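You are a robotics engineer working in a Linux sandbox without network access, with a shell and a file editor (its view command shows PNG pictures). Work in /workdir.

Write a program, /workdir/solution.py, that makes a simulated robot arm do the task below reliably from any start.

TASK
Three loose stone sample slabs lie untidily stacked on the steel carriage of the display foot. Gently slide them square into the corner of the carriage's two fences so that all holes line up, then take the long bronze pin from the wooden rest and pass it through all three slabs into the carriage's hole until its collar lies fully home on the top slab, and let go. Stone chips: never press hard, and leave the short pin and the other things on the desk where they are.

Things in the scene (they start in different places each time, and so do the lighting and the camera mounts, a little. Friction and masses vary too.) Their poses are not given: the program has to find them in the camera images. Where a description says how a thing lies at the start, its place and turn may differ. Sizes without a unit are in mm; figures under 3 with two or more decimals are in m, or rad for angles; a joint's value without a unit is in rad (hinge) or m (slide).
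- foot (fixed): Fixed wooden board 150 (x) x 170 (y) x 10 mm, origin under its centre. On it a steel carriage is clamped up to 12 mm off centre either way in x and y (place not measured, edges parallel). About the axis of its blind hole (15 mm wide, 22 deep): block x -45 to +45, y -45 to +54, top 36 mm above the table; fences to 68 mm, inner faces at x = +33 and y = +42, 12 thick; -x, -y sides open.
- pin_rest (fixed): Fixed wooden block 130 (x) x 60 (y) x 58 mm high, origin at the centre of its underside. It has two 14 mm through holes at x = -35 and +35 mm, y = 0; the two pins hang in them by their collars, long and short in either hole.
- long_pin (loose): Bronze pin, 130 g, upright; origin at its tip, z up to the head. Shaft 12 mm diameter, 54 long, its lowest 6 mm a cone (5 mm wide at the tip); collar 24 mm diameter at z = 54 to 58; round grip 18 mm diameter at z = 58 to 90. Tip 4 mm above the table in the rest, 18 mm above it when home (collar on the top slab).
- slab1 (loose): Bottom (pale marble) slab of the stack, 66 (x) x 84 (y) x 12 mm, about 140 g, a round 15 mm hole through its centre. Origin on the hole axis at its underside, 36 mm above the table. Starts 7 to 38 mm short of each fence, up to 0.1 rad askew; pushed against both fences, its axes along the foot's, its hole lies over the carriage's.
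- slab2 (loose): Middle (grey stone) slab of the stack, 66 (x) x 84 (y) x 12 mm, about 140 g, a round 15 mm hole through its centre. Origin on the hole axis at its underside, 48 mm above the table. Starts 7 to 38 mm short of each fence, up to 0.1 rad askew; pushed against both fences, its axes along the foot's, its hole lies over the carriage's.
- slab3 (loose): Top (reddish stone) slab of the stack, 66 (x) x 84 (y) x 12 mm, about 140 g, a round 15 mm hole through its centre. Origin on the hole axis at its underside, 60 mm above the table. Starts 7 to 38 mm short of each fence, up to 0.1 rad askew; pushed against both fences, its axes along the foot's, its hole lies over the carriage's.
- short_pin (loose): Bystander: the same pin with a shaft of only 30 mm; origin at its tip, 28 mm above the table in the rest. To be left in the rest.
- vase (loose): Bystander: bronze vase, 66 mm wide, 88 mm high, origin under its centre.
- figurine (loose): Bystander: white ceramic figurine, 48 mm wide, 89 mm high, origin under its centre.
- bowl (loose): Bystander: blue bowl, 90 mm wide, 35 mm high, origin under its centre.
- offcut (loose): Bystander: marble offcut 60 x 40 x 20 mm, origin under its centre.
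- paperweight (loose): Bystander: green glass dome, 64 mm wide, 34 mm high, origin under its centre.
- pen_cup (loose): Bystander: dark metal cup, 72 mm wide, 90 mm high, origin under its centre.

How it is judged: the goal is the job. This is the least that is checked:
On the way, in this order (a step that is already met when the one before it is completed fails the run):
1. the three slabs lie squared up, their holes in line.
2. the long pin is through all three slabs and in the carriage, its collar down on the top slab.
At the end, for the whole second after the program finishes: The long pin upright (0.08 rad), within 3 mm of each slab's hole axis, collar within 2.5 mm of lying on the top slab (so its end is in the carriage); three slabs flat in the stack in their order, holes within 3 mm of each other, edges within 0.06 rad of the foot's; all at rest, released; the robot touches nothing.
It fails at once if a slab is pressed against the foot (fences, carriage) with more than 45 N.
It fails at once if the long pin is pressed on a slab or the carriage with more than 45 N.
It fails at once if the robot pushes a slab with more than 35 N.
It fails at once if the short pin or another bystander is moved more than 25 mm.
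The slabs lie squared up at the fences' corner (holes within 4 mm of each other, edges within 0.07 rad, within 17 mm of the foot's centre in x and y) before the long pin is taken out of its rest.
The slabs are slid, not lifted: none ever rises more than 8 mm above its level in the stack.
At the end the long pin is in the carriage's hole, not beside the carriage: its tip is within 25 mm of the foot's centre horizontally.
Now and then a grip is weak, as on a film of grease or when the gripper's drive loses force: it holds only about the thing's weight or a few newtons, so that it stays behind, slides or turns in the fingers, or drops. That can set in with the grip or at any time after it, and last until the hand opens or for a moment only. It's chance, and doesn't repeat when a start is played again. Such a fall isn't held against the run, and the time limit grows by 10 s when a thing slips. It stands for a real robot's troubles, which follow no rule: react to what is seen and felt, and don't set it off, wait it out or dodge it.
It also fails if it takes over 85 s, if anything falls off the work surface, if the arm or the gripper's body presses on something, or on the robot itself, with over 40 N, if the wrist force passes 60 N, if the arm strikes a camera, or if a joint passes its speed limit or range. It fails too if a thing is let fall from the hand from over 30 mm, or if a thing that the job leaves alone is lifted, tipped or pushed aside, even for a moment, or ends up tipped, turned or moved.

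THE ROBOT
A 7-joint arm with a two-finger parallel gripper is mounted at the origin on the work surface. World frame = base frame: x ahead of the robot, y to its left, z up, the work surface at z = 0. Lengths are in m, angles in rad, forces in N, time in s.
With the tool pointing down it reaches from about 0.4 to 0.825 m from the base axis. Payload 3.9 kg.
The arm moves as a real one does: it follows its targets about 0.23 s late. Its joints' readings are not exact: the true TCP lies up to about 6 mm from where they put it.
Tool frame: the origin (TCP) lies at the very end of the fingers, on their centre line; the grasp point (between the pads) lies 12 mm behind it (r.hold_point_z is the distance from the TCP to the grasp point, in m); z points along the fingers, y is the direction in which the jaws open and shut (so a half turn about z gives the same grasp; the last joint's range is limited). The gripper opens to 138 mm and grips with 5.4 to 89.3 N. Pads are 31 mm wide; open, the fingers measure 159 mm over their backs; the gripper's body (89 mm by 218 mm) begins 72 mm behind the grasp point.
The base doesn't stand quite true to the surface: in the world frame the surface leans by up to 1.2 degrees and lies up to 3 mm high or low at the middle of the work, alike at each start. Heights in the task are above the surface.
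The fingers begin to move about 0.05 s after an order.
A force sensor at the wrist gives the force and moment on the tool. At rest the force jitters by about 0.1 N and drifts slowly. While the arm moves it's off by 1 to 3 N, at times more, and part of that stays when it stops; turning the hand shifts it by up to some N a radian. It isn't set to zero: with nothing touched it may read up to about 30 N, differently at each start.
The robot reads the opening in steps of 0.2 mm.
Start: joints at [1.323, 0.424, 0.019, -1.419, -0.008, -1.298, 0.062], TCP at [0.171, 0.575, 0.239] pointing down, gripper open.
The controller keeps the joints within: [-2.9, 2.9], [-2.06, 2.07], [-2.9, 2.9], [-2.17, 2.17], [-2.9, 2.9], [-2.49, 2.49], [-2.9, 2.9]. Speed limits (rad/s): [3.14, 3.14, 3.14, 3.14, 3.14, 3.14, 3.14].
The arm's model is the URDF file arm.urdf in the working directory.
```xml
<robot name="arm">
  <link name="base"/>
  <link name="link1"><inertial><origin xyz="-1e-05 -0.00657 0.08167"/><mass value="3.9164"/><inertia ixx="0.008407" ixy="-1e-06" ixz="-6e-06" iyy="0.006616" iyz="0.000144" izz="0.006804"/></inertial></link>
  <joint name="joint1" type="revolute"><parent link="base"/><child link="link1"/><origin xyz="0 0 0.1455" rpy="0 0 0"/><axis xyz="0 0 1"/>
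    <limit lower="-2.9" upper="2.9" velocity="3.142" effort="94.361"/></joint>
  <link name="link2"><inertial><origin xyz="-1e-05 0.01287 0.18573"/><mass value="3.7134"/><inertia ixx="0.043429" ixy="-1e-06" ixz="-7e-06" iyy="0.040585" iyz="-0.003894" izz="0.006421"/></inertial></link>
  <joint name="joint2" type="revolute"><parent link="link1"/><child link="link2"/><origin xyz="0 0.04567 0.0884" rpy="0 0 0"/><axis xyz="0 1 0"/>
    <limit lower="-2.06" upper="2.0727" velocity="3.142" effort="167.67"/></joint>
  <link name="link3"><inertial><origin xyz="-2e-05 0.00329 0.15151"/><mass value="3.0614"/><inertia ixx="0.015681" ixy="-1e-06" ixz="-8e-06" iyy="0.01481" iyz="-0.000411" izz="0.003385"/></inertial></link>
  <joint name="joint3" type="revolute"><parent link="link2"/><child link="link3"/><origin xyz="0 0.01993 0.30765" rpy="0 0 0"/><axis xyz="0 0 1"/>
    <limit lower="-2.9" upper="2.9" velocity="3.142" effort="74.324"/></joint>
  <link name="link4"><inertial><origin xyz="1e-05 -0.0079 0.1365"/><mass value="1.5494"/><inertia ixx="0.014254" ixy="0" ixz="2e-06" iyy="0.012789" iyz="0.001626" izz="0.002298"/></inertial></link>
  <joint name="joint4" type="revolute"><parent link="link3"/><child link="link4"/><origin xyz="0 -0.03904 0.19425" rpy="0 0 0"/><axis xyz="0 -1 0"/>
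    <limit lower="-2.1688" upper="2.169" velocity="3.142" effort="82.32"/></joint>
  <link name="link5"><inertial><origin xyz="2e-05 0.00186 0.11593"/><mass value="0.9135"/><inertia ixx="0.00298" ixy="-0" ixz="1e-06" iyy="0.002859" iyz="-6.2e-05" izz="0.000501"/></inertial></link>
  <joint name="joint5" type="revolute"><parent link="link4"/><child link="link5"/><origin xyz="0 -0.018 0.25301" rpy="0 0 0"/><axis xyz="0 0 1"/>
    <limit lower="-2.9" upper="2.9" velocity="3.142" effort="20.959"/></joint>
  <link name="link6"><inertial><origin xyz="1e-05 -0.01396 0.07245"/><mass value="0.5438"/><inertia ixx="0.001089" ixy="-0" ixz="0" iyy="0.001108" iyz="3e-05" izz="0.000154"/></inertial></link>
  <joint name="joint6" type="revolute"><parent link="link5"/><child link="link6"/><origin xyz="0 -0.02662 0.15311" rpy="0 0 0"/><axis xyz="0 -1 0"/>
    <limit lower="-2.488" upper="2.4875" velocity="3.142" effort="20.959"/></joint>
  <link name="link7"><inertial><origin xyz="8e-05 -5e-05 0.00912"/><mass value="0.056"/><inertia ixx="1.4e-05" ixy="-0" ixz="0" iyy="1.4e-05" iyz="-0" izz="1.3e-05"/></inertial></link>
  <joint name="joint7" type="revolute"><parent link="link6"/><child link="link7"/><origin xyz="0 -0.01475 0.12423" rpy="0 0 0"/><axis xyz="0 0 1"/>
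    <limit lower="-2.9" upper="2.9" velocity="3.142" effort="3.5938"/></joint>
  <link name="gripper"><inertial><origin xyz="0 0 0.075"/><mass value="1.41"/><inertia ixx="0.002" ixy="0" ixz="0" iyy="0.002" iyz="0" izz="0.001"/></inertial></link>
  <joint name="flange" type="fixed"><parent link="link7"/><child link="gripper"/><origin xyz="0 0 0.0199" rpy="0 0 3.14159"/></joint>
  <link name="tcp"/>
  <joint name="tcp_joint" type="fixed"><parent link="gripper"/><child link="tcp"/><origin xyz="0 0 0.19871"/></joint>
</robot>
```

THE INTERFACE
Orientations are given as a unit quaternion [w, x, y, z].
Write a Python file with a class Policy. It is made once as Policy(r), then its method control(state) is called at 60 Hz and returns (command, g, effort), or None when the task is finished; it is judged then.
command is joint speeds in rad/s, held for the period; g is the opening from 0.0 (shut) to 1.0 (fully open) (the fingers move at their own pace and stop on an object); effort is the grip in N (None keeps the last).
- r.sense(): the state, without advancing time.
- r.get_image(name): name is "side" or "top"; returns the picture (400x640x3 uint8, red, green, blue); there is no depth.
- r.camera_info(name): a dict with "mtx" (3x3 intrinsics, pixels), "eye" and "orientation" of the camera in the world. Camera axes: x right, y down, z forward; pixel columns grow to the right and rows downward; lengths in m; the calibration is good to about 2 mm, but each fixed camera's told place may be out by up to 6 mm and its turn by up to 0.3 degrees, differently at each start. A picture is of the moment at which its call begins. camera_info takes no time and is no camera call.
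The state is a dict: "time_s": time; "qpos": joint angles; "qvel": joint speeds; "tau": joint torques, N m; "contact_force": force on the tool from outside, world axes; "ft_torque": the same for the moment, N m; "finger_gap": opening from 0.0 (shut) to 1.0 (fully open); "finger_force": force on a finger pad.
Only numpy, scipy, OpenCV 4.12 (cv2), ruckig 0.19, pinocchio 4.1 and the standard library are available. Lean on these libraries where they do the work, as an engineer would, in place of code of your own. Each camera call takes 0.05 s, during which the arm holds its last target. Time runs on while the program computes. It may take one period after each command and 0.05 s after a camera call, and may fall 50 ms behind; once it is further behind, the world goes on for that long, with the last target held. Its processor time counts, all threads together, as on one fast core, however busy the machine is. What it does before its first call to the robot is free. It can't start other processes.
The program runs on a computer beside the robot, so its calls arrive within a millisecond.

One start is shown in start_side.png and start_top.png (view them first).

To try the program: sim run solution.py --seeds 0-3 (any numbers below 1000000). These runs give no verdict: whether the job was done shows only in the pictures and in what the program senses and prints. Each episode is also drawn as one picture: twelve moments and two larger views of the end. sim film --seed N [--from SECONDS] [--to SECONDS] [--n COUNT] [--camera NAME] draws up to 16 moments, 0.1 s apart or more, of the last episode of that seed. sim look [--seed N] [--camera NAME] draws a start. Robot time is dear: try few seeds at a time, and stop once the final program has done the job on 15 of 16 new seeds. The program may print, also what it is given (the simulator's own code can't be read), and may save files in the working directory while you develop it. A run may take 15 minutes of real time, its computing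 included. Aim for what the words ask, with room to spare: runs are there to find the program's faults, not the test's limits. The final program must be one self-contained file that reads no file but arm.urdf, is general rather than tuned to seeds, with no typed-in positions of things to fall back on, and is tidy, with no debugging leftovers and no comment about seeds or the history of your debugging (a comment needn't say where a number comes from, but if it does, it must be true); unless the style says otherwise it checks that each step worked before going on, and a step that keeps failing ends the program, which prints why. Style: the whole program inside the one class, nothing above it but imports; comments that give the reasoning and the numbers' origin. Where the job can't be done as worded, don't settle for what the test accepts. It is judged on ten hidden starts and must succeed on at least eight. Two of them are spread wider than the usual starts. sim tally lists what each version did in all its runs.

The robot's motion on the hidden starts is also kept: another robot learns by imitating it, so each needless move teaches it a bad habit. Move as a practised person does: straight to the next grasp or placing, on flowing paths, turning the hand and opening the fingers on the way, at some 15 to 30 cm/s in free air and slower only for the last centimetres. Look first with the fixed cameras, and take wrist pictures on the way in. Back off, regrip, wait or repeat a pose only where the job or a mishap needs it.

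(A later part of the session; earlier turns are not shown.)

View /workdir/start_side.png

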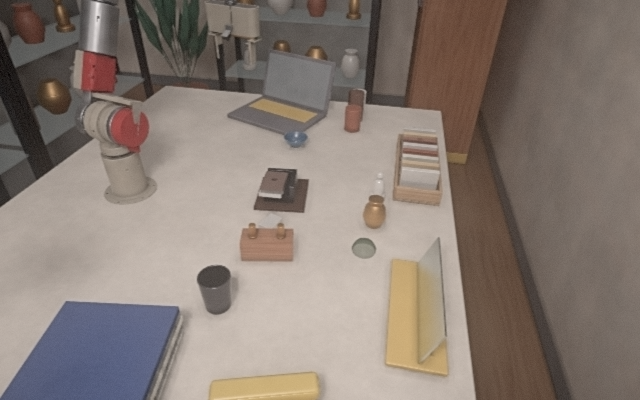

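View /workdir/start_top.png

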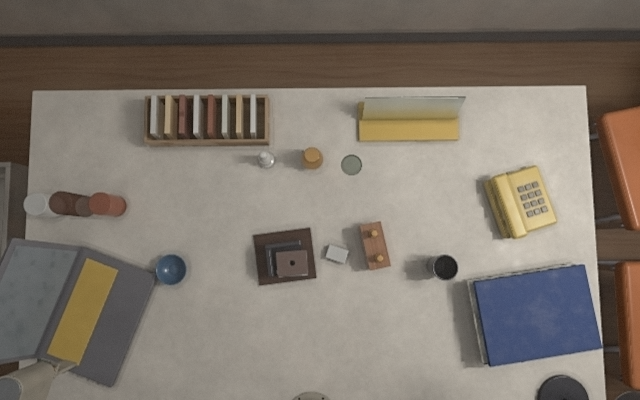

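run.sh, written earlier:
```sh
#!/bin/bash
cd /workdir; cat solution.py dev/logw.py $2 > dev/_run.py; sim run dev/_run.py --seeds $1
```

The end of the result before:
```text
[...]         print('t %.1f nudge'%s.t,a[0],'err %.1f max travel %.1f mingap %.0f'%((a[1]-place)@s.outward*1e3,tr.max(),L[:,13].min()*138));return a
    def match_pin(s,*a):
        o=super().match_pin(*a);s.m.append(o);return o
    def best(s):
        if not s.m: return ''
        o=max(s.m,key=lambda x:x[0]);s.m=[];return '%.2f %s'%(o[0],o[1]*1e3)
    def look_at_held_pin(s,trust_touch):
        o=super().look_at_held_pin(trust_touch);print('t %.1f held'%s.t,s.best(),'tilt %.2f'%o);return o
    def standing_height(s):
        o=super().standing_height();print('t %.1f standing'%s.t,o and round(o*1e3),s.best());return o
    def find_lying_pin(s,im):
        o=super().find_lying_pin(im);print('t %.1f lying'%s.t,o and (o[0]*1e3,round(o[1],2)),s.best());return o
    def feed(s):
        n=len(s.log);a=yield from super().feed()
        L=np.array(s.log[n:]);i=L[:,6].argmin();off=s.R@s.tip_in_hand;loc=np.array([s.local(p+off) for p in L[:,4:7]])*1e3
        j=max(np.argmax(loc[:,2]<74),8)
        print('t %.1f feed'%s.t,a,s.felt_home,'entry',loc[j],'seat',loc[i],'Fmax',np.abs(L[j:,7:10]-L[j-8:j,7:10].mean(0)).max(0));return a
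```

```bash
cd /workdir; sed -n 275,626p solution.py
```

View /workdir/pics/film_80_103.png

```text
        yield from self.settle(0.0007)
        yield from self.close_jaws()
        self.tip_in_hand = np.array([(collar - self.p) @ self.R[:, 0], 0, self.TIP_BELOW])
        self.depth_doubt = self.FELT_DEPTH

    def close_jaws(self):
        """Close slowly enough for the hand to float to the pin, and carry on from where it floats to."""
        self.opening, self.effort = self.gap, 40.0
        while self.touch < self.effort and self.opening > 0.008:
            self.opening -= 0.08 * self.DT
            yield
        self.opening, self.gripping = 0.0, True
        yield from self.wait(0.1)
        self.halt(self.R[:, 1])

    def let_go(self, opening):
        self.opening, self.gripping = opening, False
        yield from self.wait(0.25)

    def set_down(self, z):
        """Lower the held pin to about the fingertip height z, stopping when it bears on something."""
        yield from self.wait(0.3)
        zero = self.wrench(10)
        self.aim(z=z, speed=0.02)
        while not self.arrived and (self.wrench(2) - zero)[0, 2] < 4:
            yield
        self.halt(self.UP)
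        yield from self.let_go(0.038)

    def tip(self):
        return self.p + self.R @ self.tip_in_hand

    def hover_point(self, yaw, pitch):
        """Where the fingertips are when the held pin's tip is 30 mm over the stack's hole."""
        return self.at(0, 0, self.STACK_TOP + 0.03) - self.hand_turn(yaw, pitch) @ self.tip_in_hand

    def carry_and_insert(self, yaw, pitch, elbow, clear):
        hover, planned = self.hover_point(yaw, pitch), pitch
        spare = self.SPARE_PITCH if pitch else 2 * self.SPARE_PITCH
        yield from self.hop(hover, hover[2], over=self.CARRY_Z, clear=clear, yaw=yaw, pitch=pitch, elbow=elbow)
        # The camera can't see an error along its line of sight, so the last tries step along that.
        for tries, step in enumerate((0, 0, 0.005, -0.005)):
            yield from self.move()
            yield from self.settle(0.001)
            # Touch placed a pin fresh from the rest better than the camera can: overrule it only for a clear slip.
            pitch += self.look_at_held_pin(trust_touch=tries == 0 and self.depth_doubt == self.FELT_DEPTH)
            pitch = np.clip(pitch, planned - spare, planned + spare)
            hover = self.hover_point(yaw, pitch) + step * self.R[:, 1]
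            if np.linalg.norm((hover - self.goal[:3])[:2]) > 0.001 or pitch != self.goal[4]:
                yield from self.move(xy=hover, pitch=pitch, speed=0.08)
                yield from self.settle(0.001)
            if (yield from self.feed()):
                return
            self.aim(xy=self.hover_point(yaw, pitch), z=hover[2], speed=0.08)
        raise self.Failed("the pin keeps landing beside the hole")

    def feed(self):
        """Feed the pin down, yielding to side forces, and let go once it stops. False if it missed the hole."""
        zero, stirred = self.wrench(10), 0.0
        while True:
            depth = self.STACK_TOP - self.tip()[2]
            force = self.force_since(zero, 0.24)
            seated = depth > self.SHAFT - self.depth_doubt and force[2] > 5
            stuck = force[2] > 11 and self.trail[0][2] - self.p[2] < 0.0002
            missed = stuck and depth < 0.004 + self.depth_doubt
            if seated or missed or stirred > 1.5 or depth > self.SHAFT + 0.005 + self.depth_doubt:
                break
            # Slow where a flat stop is possible, the top slab and the seat: the arm is stiff, up to 10 N/mm.
            if depth < 0.002 + self.depth_doubt:
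                speed = 0.06 if depth < -0.008 - self.depth_doubt else 0.018
            else:
                speed = 0.035 if depth < self.SHAFT - 0.005 - 2 * self.depth_doubt else 0.012
            velocity = np.r_[np.clip(0.003 * force[:2], -0.01, 0.01), -np.clip(0.004 * (14 - force[2]), 0, speed)]
            if stuck:
                # Caught on the rim of a lower hole: a small stir lets the cone find it.
                stirred += self.DT
                velocity[:2] = 0.02 * np.array([np.cos(8 * stirred), np.sin(8 * stirred)])
            self.creep(velocity)
            yield
        self.halt(self.UP)
        if missed:
            return False
        self.felt_home = seated
        yield from self.wait(0.1)
        yield from self.let_go(0.05)
        return True

    # ------------------------------------------------------------------ when the pin slips

    def watch_grip(self, attempt):
        """Run an attempt, breaking it off as soon as the jaws close on nothing."""
        self.felt_home = False
        for _ in attempt:
            if self.gripping and self.gap < 0.01:
                print("The pin has slipped from the fingers.")
                self.aim_to_stop()
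                yield from self.let_go(0.046)
                return
            yield

    def next_attempt(self):
        """Find out where the pin is now. Returns the attempt that carries on from there, or None if it's home."""
        if self.tip_in_hand[2] > self.SHAFT and np.linalg.norm((self.p - self.long_pin)[:2]) < 0.015 and self.p[2] < 0.14:
            return self.pin_from_rest()
        where_lost = self.p
        yield from self.move(z=max(self.goal[2], 0.165), speed=0.2)
        height = self.standing_height() if np.linalg.norm(self.local(self.p)[:2]) < 0.03 else None
        if height is None and not self.felt_home:
            # Take the arm out of the top camera's way, to the nearer side.
            bearing = self.bearing(where_lost)
            aside = np.copysign(min(abs(bearing) + 0.8, 1.15), bearing)
            yield from self.hop(0.5 * np.array([np.cos(aside), np.sin(aside)]), 0.2, over=0.2, yaw=aside, pitch=0)
            yield from self.move()
            image = self.picture("top")
            lying = self.find_lying_pin(image)
            if lying is not None:
                return self.pin_from_desk(*lying)
            if self.pin_in_rest(image):
                return self.return_to(self.long_pin, self.bearing(self.outward), self.pin_from_rest())
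            height = self.standing_height()
            if height is None:
                return self.pin_from_leaning(self.find_leaning_head(image))
        # A pin that sticks does so at the carriage's rim or above, 12 mm or more short of home.
        if height is None or height < 0.007:
            return None
        return self.return_to(self.at(0, 0), self.carriage[2], self.press_home(height))

    def return_to(self, place, yaw, attempt):
        yield from self.hop(place, 0.165, over=0.165, yaw=yaw, pitch=0)
        yield from attempt

    def press_home(self, height):
        yield from self.take_upright_pin(self.at(0, 0, self.STACK_TOP + height + 0.002), self.carriage[2])
        yield from self.feed()

    def pin_from_leaning(self, head):
        """Take a pin that has landed on its tip and stays propped against the stack or the rest."""
        pose, half = min((self.carriage, self.SLAB_HALF), (self.rest, self.REST_HALF),
                         key=lambda prop: np.max(np.abs(self.relative(prop[0], head)[:2]) - prop[1]))
        # The jaws close along the prop's face, above even a collar that hangs on the stack's edge;
        # the side camera shows what lean is left.
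        outside = self.relative(pose, head)[:2]
        yaw = pose[2] + (np.copysign(np.pi / 2, outside[1]) if np.argmax(np.abs(outside) - half) else 0)
        z = self.STACK_TOP + self.TIP_BELOW - self.SHAFT
        elbow = self.first_in_reach([*head[:2], z, yaw, 0, swing] for swing in (self.goal[5], -0.6, -1.2))[5]
        yield from self.hop(head, head[2] + 0.015, over=0.14, early=0.01, yaw=yaw, pitch=0, elbow=elbow, opening=0.046)
        yield from self.move(within=0.004)
        yield from self.lower_until_touch(z)
        yield from self.close_jaws()
        self.tip_in_hand = np.array([0, 0, self.p[2] - head[2] + self.PIN_LENGTH])
        self.depth_doubt = self.SEEN_DEPTH
        yield from self.move(z=z + 0.015, speed=0.07, within=0.005)
        yield from self.carry_and_insert(self.carriage[2], 0.0, elbow, clear=0.16)

    def lower_until_touch(self, z):
        self.aim(z=z, speed=0.028)
        while not self.arrived and not self.touch:
            yield
        self.halt(self.UP)

    def pin_from_desk(self, tip, heading):
        """Stand up a lying pin: lay it across the rest, regrip it there with the hand pitched, and pitch back.

        Pitching one way for the grip and the other way for the hole makes up the quarter turn. On the
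        rest the leaning hand clears the things on the desk, which it wouldn't where the pin fell.
        """
        yield from self.pick_lying_pin(tip, heading)
        pitch = yield from self.regrip_on_rest()
        # Lean the hand as squarely across the side camera's view as the arm's reach allows, with pitch to spare.
        square_on = self.bearing(self.at(0, 0) - self.cameras["side"][1]) - np.pi / 2
        yaws = square_on + np.array(sorted(np.arange(-2.1, 2.11, 0.15), key=abs))
        yaw = self.first_in_reach([*self.hover_point(yaw, pitch), yaw, pitch + self.SPARE_PITCH, self.goal[5]]
                                  for yaw in yaws)[3]
        yield from self.carry_and_insert(yaw, pitch, self.goal[5], clear=0.12)

    def pick_lying_pin(self, tip, heading):
        """Grip the head or the shaft from above, wherever the fingers have most room."""
        # Each grip is the pads' middle, clear of the collar, and an opening. The fingertips go only just
        # below the axis, which keeps the gripper's body above the things that stand about.
        grips = [(np.array([0.078, 0, -0.0045]), 0.036), (np.array([0.032, 0, -0.003]), 0.03),
                 (np.array([0.016, 0, -0.002]), 0.03)]
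        turn = self.hand_turn(heading, 0)
        grips.sort(key=lambda grip: self.clutter(tip - turn @ grip[0], heading, grip[1]))
        for self.tip_in_hand, opening in grips:
            place = tip - turn @ self.tip_in_hand
            if self.ground(place) < tip[2] - self.COLLAR_RADIUS - 0.005 and tip[2] < self.REST_TOP:
                place[2] = 0.003   # this end hangs over the board's edge and may reach down to the desk
            pick = self.first_in_reach([*place, heading + wrap, 0, swing]
                                       for swing in (self.goal[5], -0.6, -1.2) for wrap in (0, -2 * np.pi, 2 * np.pi))
            yield from self.hop(place, 0.098, over=0.12, early=0.01, yaw=pick[3], elbow=pick[5], opening=opening)
            yield from self.move(within=0.004)
            yield from self.lower_until_touch(place[2])
            if self.p[2] < place[2] + 0.003:
                yield from self.close_jaws()
                return
        raise self.Failed("there's no room for the fingers round the fallen pin")

    def regrip_on_rest(self):
        """Returns the pitch of the hand at which the regripped pin hangs upright."""
        lean = np.radians(43)
        # A lying pin rests on its collar and the end of its head, so both go on the rest: the head's end
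        # 4 mm inside the edge. The regrip is 20 mm from that end and 3 mm above the axis, which keeps
        # one corner of the leaning pads off the collar and the other off the rest.
        droop = (self.COLLAR_RADIUS - self.HEAD_RADIUS) / (self.PIN_LENGTH - self.SHAFT - self.COLLAR)
        station = self.PIN_LENGTH - 0.02
        yaws = self.rest[2] + np.sign(self.rest[1] - self.carriage[1]) * np.array([1, -1]) * np.pi / 2
        regrip = self.first_in_reach([*self.place((*self.long_pin[:2], yaw), [-0.006, 0, self.REST_TOP + 0.014]),
                                      yaw, -lean, swing] for swing in (self.goal[5], -0.6, -1.2) for yaw in yaws)
        lay = self.place((*regrip[:2], regrip[3]), [station - self.tip_in_hand[0], 0, 0])
        yield from self.hop(lay, regrip[2] + 0.004, over=0.13, clear=0.11, early=0.005, yaw=regrip[3], elbow=regrip[5])
        yield from self.move()
        yield from self.set_down(self.REST_TOP + 0.004)
        yield from self.move(xy=regrip, z=regrip[2], pitch=-lean, speed=0.05)
        yield from self.settle(0.001)
        yield from self.close_jaws()
        self.tip_in_hand = self.hand_turn(0, -lean).T @ [station, 0, station * droop - 0.003]
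        self.depth_doubt = self.SEEN_DEPTH
        return np.pi / 2 - lean + droop

    # ------------------------------------------------------------------ seeing

    def survey(self):
        """Find the foot, its carriage, the top slab and the pin rest in the top camera."""
        self.cameras = {name: self.camera(self.r.camera_info(name)) for name in ("top", "side")}
        image = (self.picture("top") + self.picture("top")) / 2
        self.bronze_at_start = {"top": self.bronzeness(image), "side": self.bronzeness(self.picture("side"))}
        logs = np.log(image + 5)
        self.shade_at_start = logs.mean(2)
        redness = logs[..., 0] - logs[..., 2]
        foot = self.find_rectangle(-self.shade_at_start, self.BOARD_HALF, self.BOARD_TOP, plain=0.0)
        self.foot, foot_fit = self.fit_outline(-image.mean(2), foot, self.BOARD_HALF, (0, self.BOARD_TOP), 0.012)
        rest = self.find_rectangle(redness, self.REST_HALF, self.REST_TOP, plain=1.5)
        self.rest, rest_fit = self.fit_outline(redness, rest, self.REST_HALF, (0, self.REST_TOP), 0.012)
        self.carriage = self.find_fences(logs[..., 2] - 0.7 * logs[..., 0], self.foot)
        # Each slab starts 7 to 38 mm short of each fence: search about the middle of that.
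        self.slab, slab_fit = self.find_slab(image, np.r_[self.at(-0.022, -0.022)[:2], self.carriage[2]])
        for name, fit in (("foot", foot_fit), ("pin rest", rest_fit), ("top slab", slab_fit)):
            if fit < 0.45:
                raise self.Failed(f"the {name} can't be made out")
        self.pins = np.array(sorted(self.place(self.rest, [[-0.035, 0, 0], [0.035, 0, 0]]), key=np.linalg.norm))

    def stack_looks_square(self):
        """Check the top slab against the fences, unless the arm hides it: then the stalled pushes must do."""
        slab, fit = self.find_slab(self.picture("top"), self.carriage)
        if fit < 0.8:
            return True
        self.slab = slab
        return self.local([*slab[:2], 0])[:2].min() > -0.005 and abs(slab[2] - self.carriage[2]) < 0.04

    def look_at_held_pin(self, trust_touch):
        """Correct tip_in_hand from the side camera. Returns the change of pitch that stands the pin upright."""
        image = self.picture("side")
        # Move the camera so that it sees the hole where the fingers felt it.
        hole, contrast = self.find_hole("side", image, self.carriage)
        if contrast < 3:
            return 0.0
        self.cameras["side"][1][:2] -= (hole - self.carriage)[:2]
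        # Between the pads the pin can only slide and turn in their plane.
        level = np.cross(self.UP, self.R[:, 1])
        gain = self.bronze_gain("side", image)
        # An upright hand hides all but the lowest 30 mm of the shaft, too little to show a tilt directly.
        pitched = self.goal[4] > 0.5
        found = [(*self.match_pin("side", gain, self.tip(), np.cos(tilt) * self.UP + np.sin(tilt) * level, level,
                                  (0, 0.06 if pitched else 0.03), 0.025), tilt)
                 for tilt in (np.linspace(-0.2, 0.2, 11) if pitched else [0.0])]
        score, shift, tilt = max(found, key=lambda item: item[0])
        # The camera is good to about 3 mm sideways and 6 mm in height.
        if score < 0.6 or (trust_touch and np.linalg.norm(shift[:2]) < 0.0045 and abs(shift[2]) < 0.0075):
            return 0.0
        self.tip_in_hand = self.tip_in_hand + self.R.T @ shift
        self.depth_doubt = self.SEEN_DEPTH
        if not pitched:
            # The pin has turned about the middle of its head, 75 mm above the tip.
            tilt = -shift @ level / 0.075
        # The holes' 3 mm of play take a tilt of 0.06 rad.
        return -tilt if abs(tilt) > 0.05 else 0.0

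    def standing_height(self):
        """How far above home the side camera sees a pin standing in the stack; None if it sees none."""
        gain = self.bronze_gain("side", self.picture("side"))
        level = np.cross(self.at(0, 0) - self.cameras["side"][1], self.UP)
        score, shift = self.match_pin("side", gain, self.at(0, 0, self.STACK_TOP - self.SHAFT + 0.02), self.UP,
                                      level / np.linalg.norm(level), (self.SHAFT, self.PIN_LENGTH), 0.028)
        return shift[2] + 0.02 if score > 0.6 and np.linalg.norm(shift[:2]) < 0.012 else None

    def find_lying_pin(self, image):
        """The tip and heading of a pin lying where the top camera sees new bronze; None if there's none."""
        gain = self.bronze_gain("top", image)
        middle = self.find_blob(gain, self.COLLAR_RADIUS, 0.016)[0]
        middle = self.find_blob(gain, self.COLLAR_RADIUS + self.ground(middle), 0.016)[0]
        found = []
        for heading in np.arange(-np.pi, np.pi, 0.07):
            along = np.array([np.cos(heading), np.sin(heading), 0])
            tip = middle + self.SHAFT * along
            score, shift = self.match_pin("top", gain, tip, -along, np.cross(along, self.UP), (0, self.PIN_LENGTH), 0.02)
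            found.append((score, tip + shift, heading))
        score, tip, heading = max(found, key=lambda item: item[0])
        return (tip, heading) if score > 0.7 else None

    def find_leaning_head(self, image):
        """The top of a pin that stands on its tip outside any hole."""
        gain = self.bronze_gain("top", image)
        head, strength = self.find_blob(gain, self.PIN_LENGTH, 0.006)
        if strength < 0.12:
            raise self.Failed("the fallen pin is nowhere to be seen")
        return self.find_blob(gain, self.PIN_LENGTH + min(self.ground(head), self.BOARD_TOP), 0.006)[0]

    def find_blob(self, gain, z, size):
        """The place and strength of the strongest blob in the top camera, taken to be at height z."""
        frame = (*self.cameras["top"][1][:2], 0)
        blobs = cv2.GaussianBlur(self.plan_view("top", gain, frame, z, 220, 0.002), (0, 0), size / 0.002)
        return np.r_[self.peak(blobs, frame, 0.002)[:2], z], blobs.max()

    def clutter(self, place, yaw, opening):
        """How crowded the fingers' room is at a place: what stood there at the start shows as contrast."""
        x, y = np.mgrid[-1:1:12j, -1:1:16j]
        room = self.place((*place[:2], yaw), np.dstack([0.02 * x, (opening / 2 + 0.016) * y, 0 * x + place[2]]))
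        solid = self.inside(room, self.carriage, (0.045, 0.054)) | self.inside(room, self.rest, self.REST_HALF)
        return np.ptp(self.sample("top", self.shade_at_start, room)) + 3 * (solid.any() and place[2] < self.REST_TOP)

    def pin_in_rest(self, image):
        """Whether the top camera sees the long pin's head as bronze as it was at the start."""
        cells = [self.plan_view("top", bronze, (*self.long_pin[:2], 0), 0.08, 6, 0.001).mean()
                 for bronze in (self.bronzeness(image), self.bronze_at_start["top"])]
        return cells[0] > 0.8 * cells[1]

    def match_pin(self, name, gain, tip, axis, across, span, reach):
        """Slide the silhouette of the stretch `span` of a pin along and across its axis by up to `reach`.

        Returns the best correlation with `gain` and the shift that gives it.
        """
        plane = np.array([axis, np.cross(np.cross(axis, across), axis)])
        plane /= np.linalg.norm(plane, axis=1, keepdims=True)
        normal = np.cross(*plane)
        sight = tip - self.cameras[name][1]
        # The window, in mm: a margin all round, except at an end that only leaves the view.
        low, side, n = round(span[0] * 1000) - 18, 22, round(reach * 1000)
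        high = round(span[1] * 1000) + (18 if span[1] == self.PIN_LENGTH else 0)
        turns = np.linspace(0, 2 * np.pi, 16, endpoint=False)[:, None]
        circle = np.cos(turns) * plane[1] + np.sin(turns) * normal
        silhouette = np.zeros((high - low + 1, 2 * side + 1), np.float32)
        for part in self.PIN_PARTS:
            if part[1][0] > span[0]:
                rims = np.vstack([height * axis + radius * circle for height, radius in part])
                flat = (rims - np.outer(rims @ normal / (sight @ normal), sight)) @ plane.T * 1000 - [low, -side]
                cv2.fillConvexPoly(silhouette, cv2.convexHull(np.round(flat[:, ::-1]).astype(np.int32)), 1)
        cells = np.mgrid[low - n:high + n + 1, -side - n:side + n + 1].transpose(1, 2, 0) * 0.001
        scores = cv2.matchTemplate(self.sample(name, gain, tip + cells @ plane),
                                   cv2.GaussianBlur(silhouette, (0, 0), 3), cv2.TM_CCOEFF_NORMED)
        cell = np.array(np.unravel_index(scores.argmax(), scores.shape)) - n
        return float(scores.max()), 0.001 * cell @ plane
```

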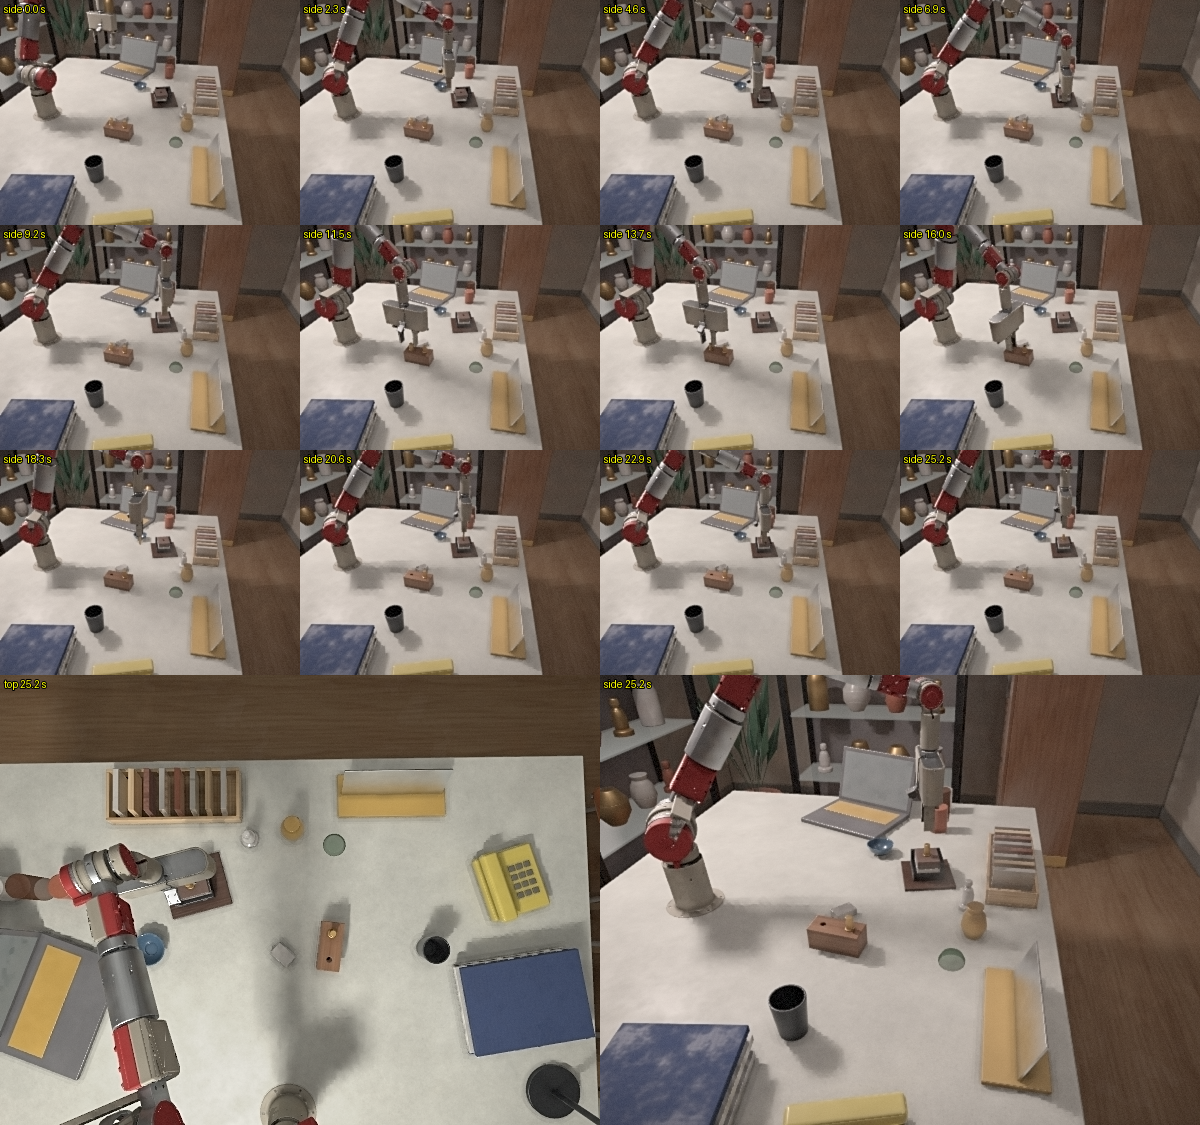

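```bash
cd /workdir; ls -lt --time-style=full-iso pics | awk '{print $7,$9}' | head -70; ls -lt --time-style=full-iso runs | awk '{print $7,$9}'| tail -45; sim tally --help 2>&1 | head
```

```bash
cd /workdir; cat > dev/weak.py <<'E'
class Policy(Policy):
    def control(s,st):
        if s.gripping and not hasattr(s,'tw') and s.tip()[2]>.008: s.tw=st['time_s']
        if hasattr(s,'tw') and not s.gripping: s.over=True
        o=super().control(st)
        if o and hasattr(s,'tw') and not hasattr(s,'over'): o=(o[0],o[1],5.4)
        return o
E
cat > dev/stay.py <<'E'
class Policy(Policy):
    def control(s,st):
        if s.gripping and not hasattr(s,'tw') and s.tip()[2]>.045: s.tw=st['time_s']
        o=super().control(st)
        if o and hasattr(s,'tw') and st['time_s']<s.tw+.35: o=(o[0],.022/.138,o[2])
        return o
E
dev/run.sh 108 dev/weak.py; dev/run.sh 109 dev/stay.py
```

```text
 
07:58:21.832385960 film_80_107.png
07:58:21.755266664 film_80_106.png
07:58:21.596303291 film_80_105.png
07:58:21.455728156 film_80_104.png
07:58:18.359271775 film_80_103.png
07:58:18.348876513 film_80_102.png
07:58:18.293812628 film_80_101.png
07:58:18.287875048 film_80_100.png
07:54:34.336696517 film_72_7.png
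07:54:34.323397689 film_72_6.png
07:54:34.074219450 film_72_5.png
07:50:57.781244578 film_69_8.png
07:50:57.772741441 film_69_7.png
07:50:57.765367148 film_69_6.png
07:48:08.289325277 film_66_4.png
07:44:48.720224574 film_65_6.png
07:44:48.713956633 film_65_5.png
07:44:48.706619969 film_65_4.png
07:44:48.472607862 film_65_3.png
07:41:07.930528762 part_1_3.png
07:40:53.524910026 film_61_3.png
07:40:53.415742452 film_61_2.png
07:35:40.489357314 film_59_3.png
07:35:40.482762270 film_59_2.png
07:34:05.542764463 film_57_21.png
07:34:05.536367261 film_57_20.png
07:26:44.957939467 film_55_3.png
07:26:44.947357673 film_55_2.png
07:24:20.361280476 film_53_17.png
07:24:20.254802967 film_53_16.png
07:24:20.245012220 film_53_15.png
07:24:20.235321278 film_53_14.png
07:18:42.656175431 film_49_19.png
07:18:42.653047479 film_49_18.png
07:18:42.649846296 film_49_17.png
07:18:42.504557699 film_49_16.png
07:18:40.368380721 film_49_15.png
07:18:40.362925251 film_49_14.png
07:18:40.356370985 film_49_13.png
07:18:40.345919419 film_49_12.png
07:16:37.507141078 film_41_8.png
07:10:55.583836963 film_40_11.png
07:10:55.580273474 film_40_10.png
07:10:55.576041369 film_40_9.png
07:10:55.570742407 film_40_8.png
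07:10:09.905445392 film_36_2.png
07:08:08.660419233 film_35_7.png
07:08:08.219159822 film_35_6.png
07:08:08.213879628 film_35_5.png
07:08:08.168827201 film_35_4.png
07:07:09.561950441 film_31_2.png
07:05:41.477960081 part_0_2.png
07:05:28.656072798 film_30_3.png
07:05:28.650486169 film_30_2.png
07:01:11.721301730 film_28_2.png
06:57:15.895718981 film_27_2.png
06:50:56.456206294 film_26_2.png
06:49:14.849517385 film_25_2.png
06:41:50.194967391 look_3.png
06:41:47.002987680 look_2.png
06:41:44.078890161 look_1.png
07:56:32.605817374 s_222192_19695.pkl
07:54:28.209822961 s_222068_17035.pkl
07:53:56.461824386 s_222036_17034.pkl
07:53:24.601825817 s_222004_17036.pkl
07:50:51.037832714 s_221851_14330.pkl
07:50:30.193833650 s_221830_14332.pkl
07:49:05.597837449 s_221745_14328.pkl
07:48:01.621840322 s_221681_13517.pkl
07:44:41.645849303 s_221481_9960.pkl
07:44:13.033850587 s_221452_9962.pkl
07:43:54.945851400 s_221434_9961.pkl
07:42:48.033854405 s_221368_9963.pkl
07:40:36.183203829 s_221236_7525.pkl
07:38:37.381865661 s_221117_7524.pkl
07:35:35.727078250 s_220935_5656.pkl
07:35:17.021874659 s_220917_5655.pkl
07:33:59.472325721 s_220839_3942.pkl
07:33:56.729878265 s_220836_3943.pkl
07:26:39.988176748 s_220399_2341.pkl
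07:26:34.317898133 s_220394_2339.pkl
07:24:12.303950781 s_220252_31335.pkl
07:24:07.117904744 s_220247_31334.pkl
07:23:55.273278231 s_220235_31337.pkl
07:23:51.361905451 s_220231_31333.pkl
07:18:36.279331956 s_219916_25337.pkl
07:18:30.609555910 s_219910_25334.pkl
07:18:29.215711598 s_219909_25047.pkl
07:18:10.849920743 s_219890_24964.pkl
07:17:43.406698943 s_219863_24188.pkl
07:17:43.133921988 s_219863_24191.pkl
07:17:38.307544185 s_219858_24187.pkl
07:17:32.661922458 s_219852_24189.pkl
07:16:33.625925110 s_219793_23267.pkl
07:10:50.751863812 r011.pkl
07:10:47.837642874 r010.pkl
07:10:47.726364958 r009.pkl
07:10:42.543734460 r008.pkl
07:10:05.796457768 r007.pkl
07:08:00.933877597 r006.pkl
07:07:53.857474352 r005.pkl
07:07:52.939695963 r004.pkl
07:07:51.309948566 r003.pkl
07:07:04.445457525 r002.pkl
07:05:24.212935321 r001.pkl
07:04:56.697876161 r000.pkl
usage: sim tally [-h] [program]

positional arguments:
  program

options:
  -h, --help  show this help message and exit
```

```text
seed 108: stopped at 18.86 s: the program stopped with an error, or used up its computing time (18.86 s, 0.12 s of it while the program computed)
  peaks (forces smoothed over 0.04 s; joint_speed as a share of its limit): {'wrist_N': 16.91, 'joint_speed': 0.58}
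  printed:
    Traceback (most recent call last):
      File "/workdir/dev/_run.py", line 952, in control
        if s.gripping and not hasattr(s,'tw') and s.tip()[2]>.008: s.tw=st['time_s']
                                                  ~~~~~^^
      File "/workdir/dev/_run.py", line 305, in tip
        return self.p + self.R @ self.tip_in_hand
                                 ^^^^^^^^^^^^^^^^
    AttributeError: 'Policy' object has no attribute 'tip_in_hand'
    t 6.1 shift [-1.7  0.2] F 14.0 z 41.8 car 0.527 -0.203 -0.10 el 0.0
    t 10.5 shift [0.6 5.4] F 15.8 z 42.7 car 0.525 -0.203 -0.10 el 0.0
    square [0.8 0.1] -0.003 fit 1.00
    t 16.1 nudge True err 0.1 max travel 3.4 mingap 38
seed 108 drawn, picture: /workdir/pics/film_81_108.png
1 run
seed 109: stopped at 20.98 s: the program stopped with an error, or used up its computing time (20.98 s, 0.15 s of it while the program computed)
  peaks (forces smoothed over 0.04 s; joint_speed as a share of its limit): {'wrist_N': 16.29, 'joint_speed': 0.58}
  printed:
    Traceback (most recent call last):
      File "/workdir/dev/_run.py", line 952, in control
        if s.gripping and not hasattr(s,'tw') and s.tip()[2]>.045: s.tw=st['time_s']
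                                                  ~~~~~^^
      File "/workdir/dev/_run.py", line 305, in tip
        return self.p + self.R @ self.tip_in_hand
                                 ^^^^^^^^^^^^^^^^
    AttributeError: 'Policy' object has no attribute 'tip_in_hand'
    t 5.0 shift [4.  0.7] F 14.2 z 42.0 car 0.480 0.176 0.18 el -0.2
    t 9.4 shift [-2.5 13.7] F 14.6 z 42.0 car 0.484 0.177 0.18 el -0.2
    square [0.4 5.3] -0.003 fit 0.91
    t 14.4 nudge False err -1.3 max travel 1.5 mingap 39
    t 18.2 nudge True err -1.2 max travel 3.3 mingap 26
seed 109 drawn, picture: /workdir/pics/film_82_109.png
1 run
```

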